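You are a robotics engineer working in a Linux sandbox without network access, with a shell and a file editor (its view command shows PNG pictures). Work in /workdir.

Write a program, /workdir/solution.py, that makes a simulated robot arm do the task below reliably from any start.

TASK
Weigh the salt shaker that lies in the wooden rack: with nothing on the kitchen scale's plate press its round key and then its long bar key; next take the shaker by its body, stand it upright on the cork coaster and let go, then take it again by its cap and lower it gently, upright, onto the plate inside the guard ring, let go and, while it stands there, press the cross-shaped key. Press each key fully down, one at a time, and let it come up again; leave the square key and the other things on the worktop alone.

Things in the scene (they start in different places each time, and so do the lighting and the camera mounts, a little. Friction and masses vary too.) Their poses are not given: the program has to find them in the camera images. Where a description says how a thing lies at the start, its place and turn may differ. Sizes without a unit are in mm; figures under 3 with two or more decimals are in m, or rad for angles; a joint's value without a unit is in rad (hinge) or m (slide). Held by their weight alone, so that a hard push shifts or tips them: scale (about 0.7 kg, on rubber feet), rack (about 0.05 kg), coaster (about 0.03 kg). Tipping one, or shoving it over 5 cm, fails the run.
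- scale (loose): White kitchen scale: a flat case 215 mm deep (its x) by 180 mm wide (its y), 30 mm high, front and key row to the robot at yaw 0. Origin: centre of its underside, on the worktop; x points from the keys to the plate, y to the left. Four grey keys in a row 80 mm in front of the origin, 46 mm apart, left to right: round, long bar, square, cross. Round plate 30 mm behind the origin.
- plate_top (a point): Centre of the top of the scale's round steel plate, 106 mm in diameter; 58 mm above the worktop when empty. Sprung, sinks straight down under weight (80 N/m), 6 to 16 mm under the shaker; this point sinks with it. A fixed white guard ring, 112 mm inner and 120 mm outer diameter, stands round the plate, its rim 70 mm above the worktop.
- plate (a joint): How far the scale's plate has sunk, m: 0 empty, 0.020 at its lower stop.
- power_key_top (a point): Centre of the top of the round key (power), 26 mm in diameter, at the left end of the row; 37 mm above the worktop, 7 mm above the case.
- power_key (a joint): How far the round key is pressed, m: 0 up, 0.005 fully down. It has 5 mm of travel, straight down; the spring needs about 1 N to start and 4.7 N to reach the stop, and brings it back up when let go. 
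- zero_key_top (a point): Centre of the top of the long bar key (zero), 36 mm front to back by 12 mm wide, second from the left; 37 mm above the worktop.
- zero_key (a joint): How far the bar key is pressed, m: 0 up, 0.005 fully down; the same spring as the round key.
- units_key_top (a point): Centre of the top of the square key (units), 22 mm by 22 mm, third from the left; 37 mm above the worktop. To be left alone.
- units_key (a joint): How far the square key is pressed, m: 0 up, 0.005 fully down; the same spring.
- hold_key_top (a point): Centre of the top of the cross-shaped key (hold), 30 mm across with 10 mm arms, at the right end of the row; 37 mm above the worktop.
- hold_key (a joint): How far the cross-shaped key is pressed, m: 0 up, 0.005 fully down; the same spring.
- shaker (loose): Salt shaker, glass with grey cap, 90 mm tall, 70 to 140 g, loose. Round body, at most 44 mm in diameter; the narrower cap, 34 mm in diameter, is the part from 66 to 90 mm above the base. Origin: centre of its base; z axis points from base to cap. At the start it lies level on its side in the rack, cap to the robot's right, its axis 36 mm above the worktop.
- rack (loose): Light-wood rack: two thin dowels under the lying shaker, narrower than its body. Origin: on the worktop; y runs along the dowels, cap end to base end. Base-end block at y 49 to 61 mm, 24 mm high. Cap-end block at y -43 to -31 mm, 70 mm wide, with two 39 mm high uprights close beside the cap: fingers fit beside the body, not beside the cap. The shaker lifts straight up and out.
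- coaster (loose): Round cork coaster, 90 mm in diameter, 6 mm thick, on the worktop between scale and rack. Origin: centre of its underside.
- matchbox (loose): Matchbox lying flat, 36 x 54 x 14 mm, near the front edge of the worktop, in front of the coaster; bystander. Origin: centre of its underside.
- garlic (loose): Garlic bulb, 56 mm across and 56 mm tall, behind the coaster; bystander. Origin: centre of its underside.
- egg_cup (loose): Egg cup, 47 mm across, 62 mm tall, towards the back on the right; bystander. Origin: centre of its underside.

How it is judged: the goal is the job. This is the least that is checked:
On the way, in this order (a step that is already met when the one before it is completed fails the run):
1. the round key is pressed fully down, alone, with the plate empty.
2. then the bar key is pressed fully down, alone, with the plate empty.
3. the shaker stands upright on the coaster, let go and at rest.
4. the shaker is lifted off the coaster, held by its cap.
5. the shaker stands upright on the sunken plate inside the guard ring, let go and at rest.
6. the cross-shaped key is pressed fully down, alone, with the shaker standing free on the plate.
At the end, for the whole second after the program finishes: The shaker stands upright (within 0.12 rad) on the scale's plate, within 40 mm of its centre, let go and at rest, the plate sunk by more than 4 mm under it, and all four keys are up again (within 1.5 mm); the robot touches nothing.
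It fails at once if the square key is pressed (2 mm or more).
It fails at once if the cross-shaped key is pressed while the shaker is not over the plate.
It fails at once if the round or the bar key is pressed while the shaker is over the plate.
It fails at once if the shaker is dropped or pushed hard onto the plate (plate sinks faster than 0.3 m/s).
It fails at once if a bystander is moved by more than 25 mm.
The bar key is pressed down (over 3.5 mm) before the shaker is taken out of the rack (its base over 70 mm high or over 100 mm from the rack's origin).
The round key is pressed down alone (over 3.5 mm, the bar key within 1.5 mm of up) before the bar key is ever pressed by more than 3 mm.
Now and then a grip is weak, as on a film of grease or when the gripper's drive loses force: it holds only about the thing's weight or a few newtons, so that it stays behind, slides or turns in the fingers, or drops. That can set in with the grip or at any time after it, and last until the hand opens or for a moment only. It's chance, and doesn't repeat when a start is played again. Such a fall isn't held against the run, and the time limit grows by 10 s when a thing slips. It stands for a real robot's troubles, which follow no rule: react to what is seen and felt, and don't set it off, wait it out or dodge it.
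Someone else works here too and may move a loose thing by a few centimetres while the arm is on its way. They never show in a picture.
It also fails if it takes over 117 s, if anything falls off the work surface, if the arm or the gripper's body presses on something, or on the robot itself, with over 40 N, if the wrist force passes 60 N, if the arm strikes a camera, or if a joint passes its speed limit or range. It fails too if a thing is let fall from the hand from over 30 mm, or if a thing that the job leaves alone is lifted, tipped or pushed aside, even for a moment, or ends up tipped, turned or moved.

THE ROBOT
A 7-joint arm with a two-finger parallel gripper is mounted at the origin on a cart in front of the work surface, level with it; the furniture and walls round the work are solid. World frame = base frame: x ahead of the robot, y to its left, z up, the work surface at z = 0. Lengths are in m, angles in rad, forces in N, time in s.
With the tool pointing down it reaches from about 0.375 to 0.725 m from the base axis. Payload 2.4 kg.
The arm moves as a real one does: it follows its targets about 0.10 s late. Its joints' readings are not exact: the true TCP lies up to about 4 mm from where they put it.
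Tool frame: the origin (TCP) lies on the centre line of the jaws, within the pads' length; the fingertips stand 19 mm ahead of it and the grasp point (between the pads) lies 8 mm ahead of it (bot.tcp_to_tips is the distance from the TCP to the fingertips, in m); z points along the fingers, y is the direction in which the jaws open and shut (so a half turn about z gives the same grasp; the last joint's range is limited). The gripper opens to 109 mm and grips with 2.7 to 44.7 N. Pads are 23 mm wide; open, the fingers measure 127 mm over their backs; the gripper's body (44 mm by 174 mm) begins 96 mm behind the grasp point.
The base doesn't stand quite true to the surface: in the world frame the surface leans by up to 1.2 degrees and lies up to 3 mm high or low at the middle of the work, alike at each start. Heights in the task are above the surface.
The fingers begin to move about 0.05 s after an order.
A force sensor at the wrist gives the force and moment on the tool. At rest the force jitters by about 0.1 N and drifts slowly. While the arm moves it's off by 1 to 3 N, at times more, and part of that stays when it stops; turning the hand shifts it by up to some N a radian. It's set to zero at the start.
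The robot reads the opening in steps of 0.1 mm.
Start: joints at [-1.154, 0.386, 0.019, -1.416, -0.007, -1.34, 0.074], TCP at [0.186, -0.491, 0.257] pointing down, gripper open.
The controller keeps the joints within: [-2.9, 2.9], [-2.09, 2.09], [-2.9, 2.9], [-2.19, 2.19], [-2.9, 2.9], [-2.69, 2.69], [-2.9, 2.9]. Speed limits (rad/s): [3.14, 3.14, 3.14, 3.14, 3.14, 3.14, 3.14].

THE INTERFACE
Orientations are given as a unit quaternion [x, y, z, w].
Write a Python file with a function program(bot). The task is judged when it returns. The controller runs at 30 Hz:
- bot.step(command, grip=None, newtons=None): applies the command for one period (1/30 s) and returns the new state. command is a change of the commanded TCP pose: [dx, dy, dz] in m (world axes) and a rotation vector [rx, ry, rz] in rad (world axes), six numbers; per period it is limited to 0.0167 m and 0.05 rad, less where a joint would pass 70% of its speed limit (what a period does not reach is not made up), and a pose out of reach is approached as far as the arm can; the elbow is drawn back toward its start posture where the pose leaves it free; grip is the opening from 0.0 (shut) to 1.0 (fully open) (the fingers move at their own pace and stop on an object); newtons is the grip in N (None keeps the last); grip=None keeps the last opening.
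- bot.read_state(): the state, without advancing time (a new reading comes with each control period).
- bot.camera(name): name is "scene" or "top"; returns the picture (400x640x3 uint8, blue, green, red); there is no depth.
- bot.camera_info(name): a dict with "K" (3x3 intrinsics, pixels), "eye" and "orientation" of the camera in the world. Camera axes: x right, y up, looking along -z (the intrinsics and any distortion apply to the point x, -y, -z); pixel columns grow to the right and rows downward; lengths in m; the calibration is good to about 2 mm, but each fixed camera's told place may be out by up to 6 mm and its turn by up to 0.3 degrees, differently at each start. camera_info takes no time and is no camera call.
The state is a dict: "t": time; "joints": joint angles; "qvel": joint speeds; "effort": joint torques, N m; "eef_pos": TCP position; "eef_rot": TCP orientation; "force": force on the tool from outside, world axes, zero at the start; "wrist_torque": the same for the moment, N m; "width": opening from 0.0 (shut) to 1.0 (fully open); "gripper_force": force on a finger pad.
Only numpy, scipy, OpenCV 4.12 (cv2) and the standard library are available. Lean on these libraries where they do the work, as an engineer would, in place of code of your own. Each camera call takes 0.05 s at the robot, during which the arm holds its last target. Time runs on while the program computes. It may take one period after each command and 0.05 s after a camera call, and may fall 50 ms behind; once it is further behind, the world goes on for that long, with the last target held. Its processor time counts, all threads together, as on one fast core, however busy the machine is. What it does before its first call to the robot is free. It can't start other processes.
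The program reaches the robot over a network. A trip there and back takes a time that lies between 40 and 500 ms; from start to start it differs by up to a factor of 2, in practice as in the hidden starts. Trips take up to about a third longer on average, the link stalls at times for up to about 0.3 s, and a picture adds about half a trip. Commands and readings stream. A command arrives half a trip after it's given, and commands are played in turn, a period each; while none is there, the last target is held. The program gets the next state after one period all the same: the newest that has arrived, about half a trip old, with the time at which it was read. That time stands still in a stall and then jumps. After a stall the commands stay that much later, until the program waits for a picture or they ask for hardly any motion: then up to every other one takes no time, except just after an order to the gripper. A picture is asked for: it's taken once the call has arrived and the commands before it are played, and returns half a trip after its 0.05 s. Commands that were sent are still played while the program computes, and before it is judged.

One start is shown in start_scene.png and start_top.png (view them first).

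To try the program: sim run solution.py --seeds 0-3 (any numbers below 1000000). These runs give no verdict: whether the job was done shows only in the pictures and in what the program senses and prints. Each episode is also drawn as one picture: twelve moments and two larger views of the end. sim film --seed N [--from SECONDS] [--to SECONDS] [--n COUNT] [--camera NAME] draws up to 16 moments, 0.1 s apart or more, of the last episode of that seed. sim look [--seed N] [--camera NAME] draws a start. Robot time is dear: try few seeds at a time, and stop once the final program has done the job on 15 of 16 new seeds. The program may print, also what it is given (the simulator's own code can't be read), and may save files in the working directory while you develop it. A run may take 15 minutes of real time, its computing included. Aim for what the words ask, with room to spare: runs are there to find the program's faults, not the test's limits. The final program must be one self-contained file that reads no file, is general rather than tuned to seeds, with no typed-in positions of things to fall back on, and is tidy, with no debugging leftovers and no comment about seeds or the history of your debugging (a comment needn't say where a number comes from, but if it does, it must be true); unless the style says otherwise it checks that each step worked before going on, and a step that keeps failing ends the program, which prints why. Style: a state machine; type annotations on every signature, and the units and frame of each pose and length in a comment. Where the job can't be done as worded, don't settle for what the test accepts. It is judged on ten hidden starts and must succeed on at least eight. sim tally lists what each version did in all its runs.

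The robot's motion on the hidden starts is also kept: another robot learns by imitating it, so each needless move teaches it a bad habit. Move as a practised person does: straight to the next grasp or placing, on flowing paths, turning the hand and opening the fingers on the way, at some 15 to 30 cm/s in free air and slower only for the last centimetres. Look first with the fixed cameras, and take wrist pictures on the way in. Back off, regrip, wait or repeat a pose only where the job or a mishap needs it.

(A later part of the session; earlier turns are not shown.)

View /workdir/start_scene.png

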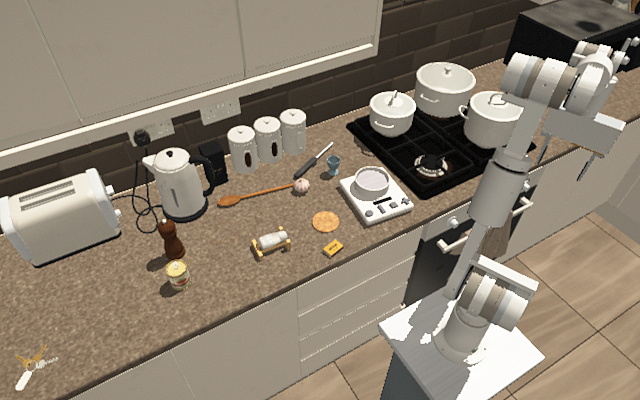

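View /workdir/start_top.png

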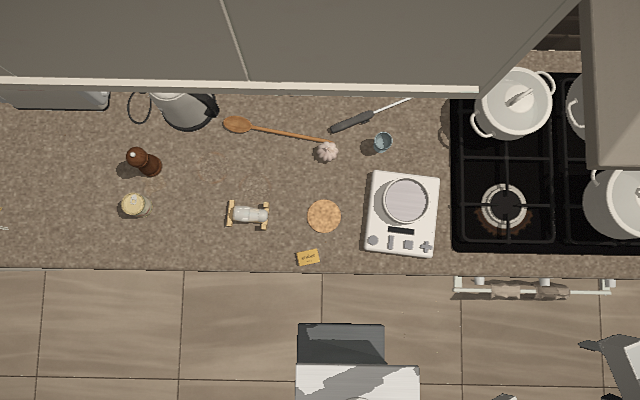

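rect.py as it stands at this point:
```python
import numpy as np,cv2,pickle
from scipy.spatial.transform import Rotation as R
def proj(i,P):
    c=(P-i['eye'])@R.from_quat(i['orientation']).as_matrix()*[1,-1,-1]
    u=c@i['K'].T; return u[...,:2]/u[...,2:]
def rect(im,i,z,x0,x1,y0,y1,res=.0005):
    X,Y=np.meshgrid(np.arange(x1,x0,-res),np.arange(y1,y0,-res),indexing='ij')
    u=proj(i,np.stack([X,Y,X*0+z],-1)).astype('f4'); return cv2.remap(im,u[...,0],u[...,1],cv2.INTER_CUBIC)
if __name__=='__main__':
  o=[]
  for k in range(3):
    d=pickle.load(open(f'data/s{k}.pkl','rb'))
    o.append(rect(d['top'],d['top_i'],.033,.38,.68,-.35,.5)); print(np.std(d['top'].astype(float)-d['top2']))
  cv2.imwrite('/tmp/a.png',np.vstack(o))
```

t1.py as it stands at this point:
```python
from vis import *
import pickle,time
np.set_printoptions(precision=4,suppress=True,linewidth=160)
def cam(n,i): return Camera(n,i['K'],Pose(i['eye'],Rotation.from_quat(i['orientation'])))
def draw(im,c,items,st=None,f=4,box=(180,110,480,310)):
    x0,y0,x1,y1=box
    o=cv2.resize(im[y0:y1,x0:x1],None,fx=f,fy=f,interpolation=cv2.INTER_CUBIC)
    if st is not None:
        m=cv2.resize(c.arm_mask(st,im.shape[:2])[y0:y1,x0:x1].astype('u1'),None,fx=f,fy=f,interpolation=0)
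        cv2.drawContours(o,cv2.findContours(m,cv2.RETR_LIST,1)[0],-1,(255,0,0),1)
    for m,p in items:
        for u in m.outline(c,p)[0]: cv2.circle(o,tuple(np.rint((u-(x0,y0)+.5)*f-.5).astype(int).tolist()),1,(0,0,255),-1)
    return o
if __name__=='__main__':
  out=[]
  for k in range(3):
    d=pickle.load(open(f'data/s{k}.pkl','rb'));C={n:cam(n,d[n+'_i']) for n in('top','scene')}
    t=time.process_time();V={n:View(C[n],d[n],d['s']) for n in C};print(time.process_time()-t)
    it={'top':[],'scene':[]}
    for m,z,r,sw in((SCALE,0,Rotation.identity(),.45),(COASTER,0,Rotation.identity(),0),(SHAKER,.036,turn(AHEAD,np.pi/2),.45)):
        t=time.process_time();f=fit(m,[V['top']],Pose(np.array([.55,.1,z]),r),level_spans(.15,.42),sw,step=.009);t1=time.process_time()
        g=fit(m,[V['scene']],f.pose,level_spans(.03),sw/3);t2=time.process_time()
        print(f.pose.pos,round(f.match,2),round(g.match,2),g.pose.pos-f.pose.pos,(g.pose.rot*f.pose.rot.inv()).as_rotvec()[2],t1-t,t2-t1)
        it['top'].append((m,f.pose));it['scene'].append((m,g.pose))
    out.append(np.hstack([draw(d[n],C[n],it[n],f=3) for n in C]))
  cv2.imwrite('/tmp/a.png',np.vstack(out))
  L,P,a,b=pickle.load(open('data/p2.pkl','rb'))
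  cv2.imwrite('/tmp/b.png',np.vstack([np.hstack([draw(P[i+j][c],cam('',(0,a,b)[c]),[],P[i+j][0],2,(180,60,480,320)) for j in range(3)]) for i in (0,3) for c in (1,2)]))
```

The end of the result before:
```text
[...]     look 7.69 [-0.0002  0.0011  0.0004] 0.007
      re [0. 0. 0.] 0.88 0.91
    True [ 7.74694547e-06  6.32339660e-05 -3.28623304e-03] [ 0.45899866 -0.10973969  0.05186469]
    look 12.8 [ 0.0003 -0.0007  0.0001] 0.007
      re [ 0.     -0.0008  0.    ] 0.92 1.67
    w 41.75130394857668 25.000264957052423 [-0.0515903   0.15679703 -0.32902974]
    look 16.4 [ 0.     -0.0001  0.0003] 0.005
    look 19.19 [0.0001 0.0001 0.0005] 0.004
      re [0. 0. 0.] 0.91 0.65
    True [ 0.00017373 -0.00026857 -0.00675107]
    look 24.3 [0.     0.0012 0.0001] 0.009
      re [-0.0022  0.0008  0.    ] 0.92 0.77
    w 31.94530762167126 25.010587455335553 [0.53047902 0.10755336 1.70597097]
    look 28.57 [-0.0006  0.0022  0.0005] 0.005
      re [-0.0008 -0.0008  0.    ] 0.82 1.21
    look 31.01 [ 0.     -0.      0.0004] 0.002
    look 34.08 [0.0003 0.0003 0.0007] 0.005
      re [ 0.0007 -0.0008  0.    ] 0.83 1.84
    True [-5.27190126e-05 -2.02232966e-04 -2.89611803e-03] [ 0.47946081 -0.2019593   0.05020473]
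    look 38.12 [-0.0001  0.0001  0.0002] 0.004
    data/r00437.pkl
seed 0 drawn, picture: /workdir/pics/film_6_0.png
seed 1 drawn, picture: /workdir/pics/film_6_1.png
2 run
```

```bash
cd /workdir; cat > show.py <<'E'
from t1 import *
import sys
def load(n):
    d=pickle.load(open(f'data/{n}.pkl','rb')); return d,{k:cam(k,d['I'][k]) for k in d['I']}
def sheet(n,idx=None,f=4,w=55,cols=4):
    d,C=load(n);o=[]
    for k,(c,im,st) in enumerate(d['P']):
        if idx and k not in idx: continue
        u=np.clip(C[c].project(st['eef_pos']).astype(int),w,(640-w,400-w));a=draw(im,C[c],[],None,f,(u[0]-w,u[1]-w,u[0]+w,u[1]+w))
        cv2.circle(a,(w*f,w*f),2,(0,0,255),-1)
        cv2.putText(a,f"{k} {st['t']:.1f}",(5,20),0,.7,(0,255,255),2);o.append(a)
    o+=[o[0]*0]*(-len(o)%cols)
    return np.vstack([np.hstack(o[i:i+cols]) for i in range(0,len(o),cols)])
def trace(n,t0,t1,ev=1):
    d,C=load(n);p=np.cumsum([s['cmd'][:3] for s in d['L']],0)+d['L'][0]['eef_pos']
    for s,c in list(zip(d['L'],p))[::ev]:
        if t0<s['t']<t1: print(f"{s['t']:.2f} cz {c[2]*1e3:.1f} z {s['eef_pos'][2]*1e3:.2f} F",s['force'].round(1),s['wrist_torque'].round(2),f"w {s['width']*109:.1f} g {s['gripper_force']:.1f}")
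if __name__=='__main__':
    cv2.imwrite('/tmp/a.png',sheet(sys.argv[1],range(2,40)))
E
python3 show.py r03083; python3 -c "
from show import *
cv2.imwrite('/tmp/b.png',sheet('r00437',range(2,40)))
trace('r00437',4.4,6.8);print();trace('r00437',19.9,22.6);print();trace('r00437',29,31.8,2)"
```

View /tmp/a.png

View /tmp/b.png

```text
4.43 cz 66.4 z 94.77 F [ 0.4 -0.3  0.5] [-0.01 -0.04 -0.  ] w 0.5 g 0.0
4.46 cz 64.3 z 92.45 F [-0.1 -0.   0.5] [ 0.03 -0.01  0.01] w 0.5 g 0.0
4.50 cz 62.7 z 88.28 F [0.2 0.3 1. ] [ 0.   -0.01  0.01] w 0.5 g 0.0
4.53 cz 61.7 z 85.52 F [0.8 0.4 0.4] [ 0.01  0.02 -0.  ] w 0.5 g 0.0
4.56 cz 61.2 z 81.68 F [0.3 0.1 0.5] [ 0.02 -0.    0.  ] w 0.5 g 0.0
4.59 cz 60.9 z 77.83 F [-0.2 -0.2  0.2] [ 0.02  0.   -0.01] w 0.5 g 0.0
4.62 cz 60.9 z 74.22 F [ 0.6 -0.2  0. ] [ 0.   -0.02  0.  ] w 0.5 g 0.0
4.67 cz 60.9 z 70.23 F [ 0.2 -0.3 -0.5] [ 0.01 -0.01  0.  ] w 0.5 g 0.0
4.70 cz 60.9 z 67.59 F [ 0.  -0.4 -0.6] [0.02 0.01 0.01] w 0.5 g 0.0
4.73 cz 60.9 z 65.52 F [ 0.1  0.1 -0.1] [-0.01 -0.01 -0.01] w 0.5 g 0.0
4.77 cz 60.7 z 64.03 F [ 0.1  0.3 -0.2] [ 0.02  0.01 -0.01] w 0.5 g 0.0
4.80 cz 60.2 z 63.05 F [0.2 0.3 0.1] [-0.01 -0.   -0.  ] w 0.5 g 0.0
4.83 cz 59.7 z 62.50 F [0.  0.1 0.2] [0.   0.   0.02] w 0.5 g 0.0
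4.87 cz 59.2 z 62.23 F [ 0.3 -0.   0.1] [ 0.01 -0.01  0.  ] w 0.5 g 0.0
4.89 cz 58.7 z 62.13 F [0.1 0.2 0.3] [-0.   -0.01 -0.  ] w 0.5 g 0.0
4.92 cz 58.2 z 62.07 F [0.2 0.  0.1] [-0.01 -0.   -0.  ] w 0.5 g 0.0
4.94 cz 57.7 z 62.03 F [0.4 0.1 0.3] [-0.02 -0.02  0.01] w 0.5 g 0.0
4.98 cz 57.2 z 61.94 F [-0.2 -0.4  0.5] [0.01 0.   0.01] w 0.5 g 0.0
5.01 cz 57.0 z 61.81 F [-0.3  0.1  0.4] [0.02 0.01 0.01] w 0.5 g 0.0
5.07 cz 56.8 z 61.25 F [-0.1 -0.2  0.4] [-0.   -0.01 -0.03] w 0.5 g 0.0
5.10 cz 56.3 z 60.84 F [-0.   0.3 -0. ] [-0.01 -0.01  0.01] w 0.5 g 0.0
5.13 cz 55.8 z 60.40 F [0.3 0.2 0.4] [-0.01  0.    0.  ] w 0.5 g 0.0
5.17 cz 55.4 z 59.95 F [-0.1  0.2  0.3] [-0.02 -0.   -0.  ] w 0.5 g 0.0
5.20 cz 54.9 z 59.49 F [-0.   0.2  0.3] [ 0.01 -0.01 -0.01] w 0.5 g 0.0
5.23 cz 54.4 z 59.01 F [0.1 0.6 0.3] [-0.   -0.02 -0.  ] w 0.5 g 0.0
5.26 cz 53.9 z 58.71 F [-0.1  0.4  0.1] [ 0.01 -0.02  0.02] w 0.5 g 0.0
5.28 cz 53.6 z 58.45 F [-0.1  0.3  0. ] [0. 0. 0.] w 0.5 g 0.0
5.33 cz 53.3 z 58.02 F [-0.2  0.1  0.6] [0.   0.01 0.  ] w 0.5 g 0.0
5.36 cz 52.9 z 57.59 F [-0.1  0.1  0.3] [-0.    0.   -0.01] w 0.5 g 0.0
5.38 cz 52.4 z 57.24 F [-0.2  0.   0.3] [-0.01 -0.01 -0.  ] w 0.5 g 0.0
5.43 cz 52.0 z 56.52 F [ 0.1 -0.1  0.2] [ 0.01 -0.   -0.01] w 0.5 g 0.0
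5.47 cz 51.5 z 56.03 F [-0.2  0.1  0.3] [ 0.   -0.   -0.01] w 0.5 g 0.0
5.49 cz 51.0 z 55.67 F [ 0.1 -0.   0. ] [ 0.01  0.   -0.01] w 0.5 g 0.0
5.53 cz 50.5 z 55.23 F [ 0.1 -0.1  0.3] [-0.01 -0.02 -0.  ] w 0.5 g 0.0
5.57 cz 50.0 z 54.77 F [0.3 0.3 0.5] [ 0.  0. -0.] w 0.5 g 0.0
5.59 cz 49.5 z 54.51 F [-0.1  0.3  1. ] [ 0.03  0.03 -0.  ] w 0.5 g 0.4
5.63 cz 49.2 z 54.05 F [-0.2  0.4  1.4] [0.04 0.05 0.  ] w 0.5 g 0.6
5.66 cz 48.7 z 53.77 F [-0.6  0.3  1.7] [0.04 0.05 0.01] w 0.5 g 0.7
5.70 cz 48.4 z 53.25 F [-0.6  0.2  1.9] [ 0.05  0.09 -0.01] w 0.5 g 0.9
5.72 cz 47.9 z 52.91 F [-0.7  0.3  2.2] [ 0.06  0.1  -0.  ] w 0.5 g 1.0
5.77 cz 47.5 z 52.33 F [-0.9  0.4  2.6] [ 0.07  0.11 -0.01] w 0.5 g 1.2
5.79 cz 47.0 z 51.98 F [-0.8  0.3  2.8] [0.07 0.13 0.  ] w 0.5 g 1.4
5.83 cz 46.5 z 51.39 F [-0.8  0.3  3.3] [ 0.09  0.15 -0.01] w 0.5 g 1.6
5.87 cz 46.0 z 50.95 F [-0.7  0.5  3.7] [0.11 0.16 0.01] w 0.5 g 1.7
5.88 cz 45.5 z 50.74 F [-1.1  0.5  3.7] [0.11 0.16 0.  ] w 0.5 g 1.8
5.91 cz 45.2 z 50.43 F [-1.2  0.8  3.8] [ 0.12  0.16 -0.02] w 0.5 g 1.9
5.96 cz 44.9 z 49.83 F [-1.3  0.7  4.4] [ 0.13  0.21 -0.01] w 0.5 g 2.1
6.00 cz 44.4 z 49.39 F [-2.3  0.8  9. ] [ 0.23  0.33 -0.  ] w 0.5 g 4.4
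6.03 cz 44.4 z 49.28 F [-2.5  1.3 11.2] [ 0.27  0.42 -0.  ] w 0.5 g 5.6
6.07 cz 44.4 z 49.10 F [-3.1  1.9 15.6] [ 0.34  0.58 -0.01] w 0.5 g 7.7
6.09 cz 44.4 z 49.00 F [-3.5  2.3 17.9] [ 0.39  0.66 -0.  ] w 0.5 g 8.9
6.12 cz 44.4 z 48.88 F [-4.   2.5 20.8] [ 0.43  0.8  -0.02] w 0.5 g 10.4
6.17 cz 44.4 z 48.77 F [-4.9  2.6 23.5] [ 0.48  0.93 -0.03] w 0.5 g 11.7
6.20 cz 44.4 z 48.68 F [-5.4  3.2 26. ] [ 0.52  1.03 -0.04] w 0.5 g 12.8
6.22 cz 44.4 z 48.63 F [-5.6  3.3 27.1] [ 0.54  1.05 -0.04] w 0.5 g 13.5
6.27 cz 44.4 z 48.56 F [-6.   3.4 28.4] [ 0.55  1.13 -0.04] w 0.5 g 14.1
6.30 cz 44.4 z 48.55 F [-5.7  3.2 28.5] [ 0.57  1.11 -0.04] w 0.5 g 14.2
6.33 cz 44.4 z 48.55 F [-5.9  3.6 28.5] [ 0.57  1.08 -0.03] w 0.5 g 14.2
6.37 cz 44.6 z 48.55 F [-5.7  3.1 28.4] [ 0.54  1.06 -0.02] w 0.5 g 14.2
6.39 cz 45.1 z 48.54 F [-5.5  3.3 28.8] [ 0.53  1.02 -0.03] w 0.5 g 14.3
6.41 cz 45.9 z 48.54 F [-5.5  3.1 28.8] [ 0.54  1.02 -0.04] w 0.5 g 14.3
6.46 cz 47.3 z 48.54 F [-5.6  3.3 28.8] [ 0.53  0.99 -0.03] w 0.5 g 14.3
6.50 cz 49.3 z 48.54 F [-5.3  3.2 28.6] [ 0.53  0.99 -0.02] w 0.5 g 14.2
6.53 cz 51.9 z 48.55 F [-5.4  3.3 28.4] [ 0.55  0.99 -0.04] w 0.5 g 14.2
6.57 cz 55.0 z 48.56 F [-5.2  3.3 28.1] [ 0.51  1.   -0.03] w 0.5 g 14.0
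6.59 cz 58.3 z 48.59 F [-5.2  3.1 27.4] [ 0.51  0.99 -0.05] w 0.5 g 13.7
6.63 cz 61.7 z 48.65 F [-5.   3.  25.8] [ 0.49  0.94 -0.02] w 0.5 g 12.9
6.67 cz 64.7 z 48.76 F [-4.3  2.5 23.4] [ 0.41  0.76 -0.03] w 0.5 g 11.5
6.69 cz 67.1 z 48.91 F [-3.2  2.1 19.5] [ 0.33  0.56 -0.01] w 0.5 g 9.6
6.73 cz 69.0 z 49.47 F [-0.5  0.2  6.3] [ 0.08 -0.01  0.  ] w 0.5 g 3.1
6.77 cz 70.2 z 50.31 F [-0.2 -0.   3.3] [ 0.04 -0.01  0.01] w 0.5 g 1.9

19.92 cz 55.6 z 60.68 F [-0.3  0.8 -0.3] [ 0.61 -0.01 -0.01] w 41.8 g 25.0
19.96 cz 55.6 z 58.78 F [-0.4  1.1 -0.4] [ 0.61 -0.01 -0.01] w 41.8 g 25.0
19.98 cz 55.1 z 58.24 F [-0.5  0.7 -0.6] [ 0.62 -0.02 -0.03] w 41.8 g 25.0
20.02 cz 54.6 z 57.23 F [-0.4  1.  -0.7] [ 0.6  -0.01 -0.01] w 41.8 g 25.0
20.05 cz 54.1 z 57.00 F [-0.5  0.9 -0.5] [ 0.61 -0.01 -0.02] w 41.8 g 25.0
20.09 cz 53.6 z 56.85 F [-0.3  1.  -0.4] [ 0.58 -0.01 -0.02] w 41.8 g 25.0
20.12 cz 53.1 z 56.71 F [-0.4  1.  -0.2] [ 0.6  -0.02 -0.  ] w 41.8 g 25.0
20.16 cz 52.8 z 56.55 F [-0.4  1.1 -0.2] [ 0.6  -0.01 -0.02] w 41.8 g 25.0
20.19 cz 52.6 z 56.38 F [-0.4  1.  -0.4] [ 0.59 -0.01 -0.01] w 41.8 g 25.0
20.23 cz 52.4 z 56.20 F [-0.3  1.1  0. ] [ 0.58 -0.   -0.02] w 41.8 g 25.0
20.26 cz 52.2 z 55.95 F [-0.4  0.9 -0.3] [ 0.59 -0.   -0.02] w 41.8 g 25.0
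20.28 cz 51.9 z 55.74 F [-0.5  0.9 -0.3] [ 0.59 -0.01 -0.01] w 41.8 g 25.0
20.32 cz 51.7 z 55.30 F [-0.3  0.9 -0.2] [ 0.58 -0.01 -0.02] w 41.8 g 25.0
20.35 cz 51.3 z 54.97 F [-0.1  0.8 -0.4] [ 0.6   0.01 -0.02] w 41.8 g 25.0
20.38 cz 50.9 z 54.65 F [-0.3  0.7 -0.3] [ 0.61 -0.01 -0.01] w 41.8 g 25.0
20.42 cz 50.6 z 54.22 F [-0.1  1.1 -0.6] [ 0.59 -0.01 -0.04] w 41.8 g 25.0
20.46 cz 50.1 z 53.92 F [-0.1  0.9 -0.5] [ 0.59 -0.   -0.01] w 41.8 g 25.0
20.48 cz 49.8 z 53.80 F [-0.2  1.  -0.5] [ 0.59 -0.01 -0.01] w 41.8 g 25.0
20.52 cz 49.7 z 53.44 F [-0.1  1.  -0.2] [ 0.58 -0.   -0.01] w 41.8 g 25.0
20.55 cz 49.3 z 53.24 F [-0.2  0.7 -0.3] [ 0.58 -0.   -0.01] w 41.8 g 25.0
20.59 cz 49.1 z 52.81 F [-0.2  0.5 -0.1] [ 0.6  -0.02 -0.  ] w 41.8 g 25.0
20.62 cz 48.6 z 52.52 F [-0.4  0.5 -0.3] [ 0.58 -0.01 -0.01] w 41.8 g 25.0
20.66 cz 48.3 z 52.03 F [-0.3  0.4 -0.2] [ 0.57  0.   -0.03] w 41.8 g 25.0
20.69 cz 47.8 z 51.63 F [-0.3  0.5 -0.1] [ 0.59 -0.01 -0.02] w 41.8 g 25.0
20.73 cz 47.4 z 51.27 F [-0.4  0.5 -0.1] [ 0.59 -0.01 -0.  ] w 41.8 g 25.0
20.76 cz 47.0 z 50.98 F [-0.5  0.6  0.1] [ 0.58 -0.   -0.01] w 41.8 g 25.0
20.77 cz 46.7 z 50.91 F [-0.3  0.6  0.1] [ 0.59 -0.02 -0.01] w 41.8 g 25.0
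20.82 cz 46.6 z 50.40 F [-0.4  0.7  0.1] [ 0.58 -0.   -0.02] w 41.8 g 25.0
20.85 cz 46.1 z 50.14 F [-0.4  0.6 -0.2] [ 0.59  0.   -0.01] w 41.8 g 25.0
20.89 cz 45.8 z 49.68 F [-0.5  0.5 -0.3] [ 0.58  0.   -0.01] w 41.8 g 25.0
20.93 cz 45.3 z 49.26 F [-0.3  0.6 -0.1] [ 0.59  0.   -0.01] w 41.8 g 25.0
20.96 cz 44.9 z 48.83 F [-0.3  0.9 -0.4] [ 0.6  -0.01 -0.  ] w 41.8 g 25.0
20.99 cz 44.4 z 48.42 F [-0.1  0.8 -0.5] [ 0.61  0.   -0.01] w 41.8 g 25.0
21.02 cz 44.0 z 48.09 F [-0.2  0.8 -0.3] [ 0.59 -0.01 -0.02] w 41.8 g 25.0
21.06 cz 43.6 z 47.82 F [-0.4  0.8  0.1] [ 0.58 -0.   -0.01] w 41.8 g 25.0
21.09 cz 43.3 z 47.51 F [-0.2  0.7 -0.2] [ 0.59 -0.01  0.01] w 41.8 g 25.0
21.12 cz 43.0 z 47.24 F [-0.2  0.7 -0.3] [ 0.6  -0.   -0.02] w 41.8 g 25.0
21.16 cz 42.7 z 46.74 F [-0.1  0.7 -0.3] [ 0.59 -0.01 -0.01] w 41.8 g 25.0
21.18 cz 42.2 z 46.42 F [-0.2  0.6 -0.5] [ 0.58 -0.01 -0.01] w 41.8 g 25.0
21.23 cz 41.9 z 45.86 F [-0.3  0.7 -0.6] [ 0.58 -0.01 -0.  ] w 41.8 g 25.0
21.25 cz 41.4 z 45.55 F [-0.   0.7 -0.5] [ 0.6   0.   -0.02] w 41.8 g 25.0
21.29 cz 40.9 z 45.09 F [-0.   1.  -0.2] [ 0.6  -0.   -0.03] w 41.8 g 25.0
21.32 cz 40.5 z 44.77 F [-0.2  0.9 -0.3] [ 0.59 -0.   -0.01] w 41.8 g 25.0
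21.35 cz 40.1 z 44.53 F [-0.4  1.  -0.3] [ 0.58 -0.   -0.  ] w 41.8 g 25.0
21.38 cz 39.9 z 44.22 F [-0.2  0.7 -0.2] [ 0.59  0.01 -0.  ] w 41.8 g 25.0
21.43 cz 39.5 z 43.77 F [-0.1  0.9 -0. ] [ 0.59 -0.03 -0.01] w 41.8 g 25.0
21.44 cz 39.1 z 43.57 F [-0.4  0.8 -0.2] [ 0.58 -0.01 -0.02] w 41.8 g 25.0
21.47 cz 38.8 z 43.26 F [-0.4  0.8 -0.2] [ 0.59  0.   -0.01] w 41.8 g 25.0
21.52 cz 38.5 z 42.49 F [-0.3  1.  -0.1] [ 0.57 -0.01  0.  ] w 41.8 g 25.0
21.55 cz 38.0 z 42.15 F [-0.3  1.2  0. ] [ 0.58 -0.   -0.01] w 41.8 g 25.0
21.58 cz 37.5 z 41.73 F [-0.1  0.9 -0.3] [ 0.61 -0.01 -0.01] w 41.8 g 25.0
21.62 cz 37.0 z 41.37 F [-0.4  1.  -0.1] [ 0.59 -0.01 -0.01] w 41.8 g 25.0
21.66 cz 36.5 z 40.97 F [-0.3  1.  -0.1] [ 0.57 -0.01 -0.02] w 41.8 g 25.0
21.68 cz 36.1 z 40.70 F [-0.1  0.9  0.2] [ 0.6  -0.02 -0.03] w 41.8 g 25.0
21.72 cz 35.8 z 40.35 F [-0.3  0.8 -0.1] [ 0.6  -0.01 -0.01] w 41.8 g 25.0
21.76 cz 35.5 z 39.95 F [-0.3  1.   0.1] [0.6  0.   0.01] w 41.8 g 25.0
21.79 cz 35.0 z 39.71 F [-0.3  1.5  1.2] [ 0.44  0.03 -0.04] w 41.8 g 25.0
21.82 cz 34.8 z 39.66 F [-0.5  1.7  2.8] [ 0.27  0.05 -0.08] w 41.8 g 25.0
21.86 cz 34.8 z 39.61 F [-0.9  2.2  4.4] [ 0.1   0.1  -0.12] w 41.8 g 25.0
21.89 cz 34.8 z 39.57 F [-1.3  2.2  5.5] [-0.09  0.15 -0.16] w 41.8 g 25.0
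21.93 cz 34.8 z 39.53 F [-1.3  2.4  6.7] [-0.21  0.17 -0.15] w 41.8 g 25.0
21.95 cz 34.8 z 39.52 F [-1.   2.8  7.2] [-0.23  0.14 -0.13] w 41.8 g 25.0
21.99 cz 34.8 z 39.50 F [-0.9  3.   7.9] [-0.27  0.1  -0.09] w 41.8 g 25.0
22.02 cz 34.8 z 39.48 F [-0.8  3.2  8.3] [-0.32  0.05 -0.07] w 41.8 g 25.0
22.06 cz 34.8 z 39.47 F [-0.8  3.3  8.5] [-0.38  0.07 -0.08] w 41.8 g 25.0
22.09 cz 34.8 z 39.45 F [-1.1  3.4  9.2] [-0.45  0.12 -0.12] w 41.8 g 25.0
22.12 cz 34.8 z 39.45 F [-1.2  3.5  9.4] [-0.49  0.16 -0.15] w 41.8 g 25.0
22.16 cz 34.8 z 39.43 F [-1.3  3.6 10. ] [-0.54  0.2  -0.19] w 41.8 g 25.0
22.18 cz 34.8 z 39.43 F [-1.4  3.9 10.5] [-0.57  0.22 -0.18] w 41.8 g 25.0
22.22 cz 34.8 z 39.42 F [-1.6  3.8 10.6] [-0.61  0.21 -0.19] w 41.8 g 25.0
22.26 cz 34.8 z 39.42 F [-1.3  4.1 10.7] [-0.63  0.23 -0.22] w 41.8 g 25.0
22.29 cz 34.8 z 39.41 F [-1.4  3.8 11.1] [-0.63  0.2  -0.21] w 41.8 g 25.0
22.32 cz 34.8 z 39.41 F [-1.6  4.2 10.8] [-0.66  0.22 -0.22] w 41.8 g 25.0
22.35 cz 34.8 z 39.40 F [-1.4  3.9 11.5] [-0.68  0.21 -0.22] w 41.8 g 25.0
22.38 cz 34.8 z 37.41 F [-1.1  0.1 -0.3] [ 0.5   0.07 -0.06] w 43.5 g 0.1
22.43 cz 34.8 z 36.06 F [-0.8  0.3  0.4] [ 0.42  0.05 -0.06] w 47.7 g 0.0
22.46 cz 34.8 z 35.92 F [0.1 0.7 0.9] [ 0.42 -0.02 -0.  ] w 52.0 g 0.0
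22.49 cz 34.8 z 35.69 F [-0.6  0.9  0.8] [ 0.46  0.   -0.03] w 56.5 g 0.0
22.52 cz 34.8 z 35.62 F [-0.4  0.7  0.8] [ 0.46 -0.   -0.01] w 61.3 g 0.0
22.54 cz 34.8 z 35.59 F [-0.3  1.1  0.9] [ 0.46 -0.   -0.01] w 63.7 g 0.0
22.58 cz 35.0 z 35.52 F [-0.3  0.9  0.8] [ 0.46 -0.   -0.02] w 67.3 g 0.0

29.07 cz 150.3 z 171.82 F [ 0.7  0.1 -0.5] [ 0.   -0.04 -0.  ] w 31.9 g 25.0
29.12 cz 148.0 z 166.64 F [ 0.2  0.4 -0.8] [ 0.02 -0.02  0.  ] w 31.9 g 25.0
29.20 cz 146.5 z 159.68 F [-0.9  0.1 -0.8] [ 0.01  0.07 -0.01] w 31.9 g 25.0
29.27 cz 145.2 z 154.60 F [-0.2 -0.2 -1.4] [ 0.02 -0.01 -0.  ] w 31.9 g 25.0
29.33 cz 143.8 z 151.30 F [-0.4 -0.4 -1. ] [-0.02 -0.01 -0.01] w 31.9 g 25.0
29.38 cz 142.5 z 149.63 F [-0.1  0.1 -0.7] [ 0.01 -0.01  0.  ] w 31.9 g 25.0
29.47 cz 141.2 z 147.67 F [ 0.   0.1 -0.8] [ 0.03 -0.   -0.01] w 31.9 g 25.0
29.53 cz 139.8 z 146.35 F [ 0.4  0.  -0.7] [ 0.02 -0.01  0.  ] w 31.9 g 25.0
29.59 cz 138.5 z 145.19 F [ 0.4 -0.1 -0.7] [ 0.01 -0.    0.  ] w 31.9 g 25.0
29.67 cz 137.2 z 143.71 F [ 0.4  0.2 -0.4] [ 0.01 -0.    0.01] w 31.9 g 25.0
29.73 cz 135.8 z 142.40 F [-0.1  0.2 -0.4] [ 0.03  0.01 -0.03] w 31.9 g 25.0
29.80 cz 134.5 z 141.06 F [-0.2 -0.1 -0.4] [ 0.02 -0.01  0.  ] w 31.9 g 25.0
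29.86 cz 133.2 z 139.89 F [0.3 0.2 0.1] [ 0.01 -0.01  0.  ] w 31.9 g 25.0
29.93 cz 131.8 z 138.56 F [-0.  -0.   0.1] [ 0.03 -0.01 -0.  ] w 31.9 g 25.0
29.99 cz 130.7 z 137.22 F [0.1 0.3 0. ] [ 0.03 -0.01 -0.  ] w 31.9 g 25.0
30.07 cz 129.8 z 135.71 F [-0.1  0.1  0.4] [ 0.04  0.01 -0.02] w 31.9 g 25.0
30.13 cz 129.3 z 134.37 F [-0.1  0.2  0.1] [ 0.02  0.02 -0.02] w 31.9 g 25.0
30.20 cz 129.1 z 133.06 F [-0.2  0.2  0.1] [ 0.01  0.04 -0.02] w 31.9 g 25.0
30.27 cz 129.1 z 131.90 F [0.1 0.2 0.4] [0.01 0.04 0.01] w 31.9 g 25.0
30.33 cz 129.1 z 131.05 F [-0.3  0.   0.4] [0.   0.04 0.  ] w 31.9 g 25.0
30.40 cz 129.1 z 130.57 F [0.  0.4 0.3] [ 0.01  0.04 -0.01] w 31.9 g 25.0
30.47 cz 129.1 z 130.38 F [0.1 0.2 0.5] [-0.    0.05 -0.01] w 31.9 g 25.0
30.52 cz 129.1 z 130.34 F [-0.   0.1  0.4] [-0.02  0.08  0.  ] w 31.9 g 25.0
30.60 cz 129.1 z 130.32 F [-0.   0.4  0.5] [-0.    0.08  0.02] w 31.9 g 25.0
30.66 cz 129.1 z 130.31 F [-0.1  0.1  0.4] [-0.01  0.1   0.  ] w 31.9 g 25.0
31.04 cz 129.1 z 130.26 F [-0.3  0.2  0.5] [0.01 0.09 0.  ] w 31.9 g 25.0
31.11 cz 129.1 z 130.26 F [-0.1  0.3  0.3] [-0.02  0.09 -0.  ] w 31.9 g 25.0
31.17 cz 129.1 z 130.26 F [-0.1  0.2  0.5] [-0.03  0.09  0.  ] w 31.9 g 25.0
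31.24 cz 129.1 z 130.25 F [0.  0.2 0.4] [ 0.01 -0.01  0.  ] w 33.7 g 0.1
31.31 cz 129.1 z 130.25 F [ 0.1 -0.1  0.1] [-0.   -0.01 -0.  ] w 41.0 g 0.0
31.36 cz 129.1 z 130.24 F [-0.  -0.1  0.2] [0.01 0.   0.  ] w 47.9 g 0.0
31.44 cz 129.1 z 130.24 F [ 0.1 -0.1  0.3] [-0. -0. -0.] w 57.4 g 0.0
31.50 cz 129.1 z 130.24 F [-0.3 -0.2  0.4] [-0.   -0.01  0.01] w 59.2 g 0.0
31.57 cz 129.3 z 130.25 F [-0.  -0.1  0.1] [ 0.01 -0.01 -0.  ] w 59.8 g 0.0
31.64 cz 131.0 z 130.26 F [-0.1  0.1  0.1] [0.02 0.   0.01] w 59.9 g 0.0
31.71 cz 135.2 z 130.26 F [-0.1  0.1 -0.1] [ 0.01 -0.01  0.01] w 59.9 g 0.0
31.77 cz 142.4 z 130.26 F [0.  0.  0.1] [ 0.01 -0.01  0.  ] w 59.9 g 0.0
```

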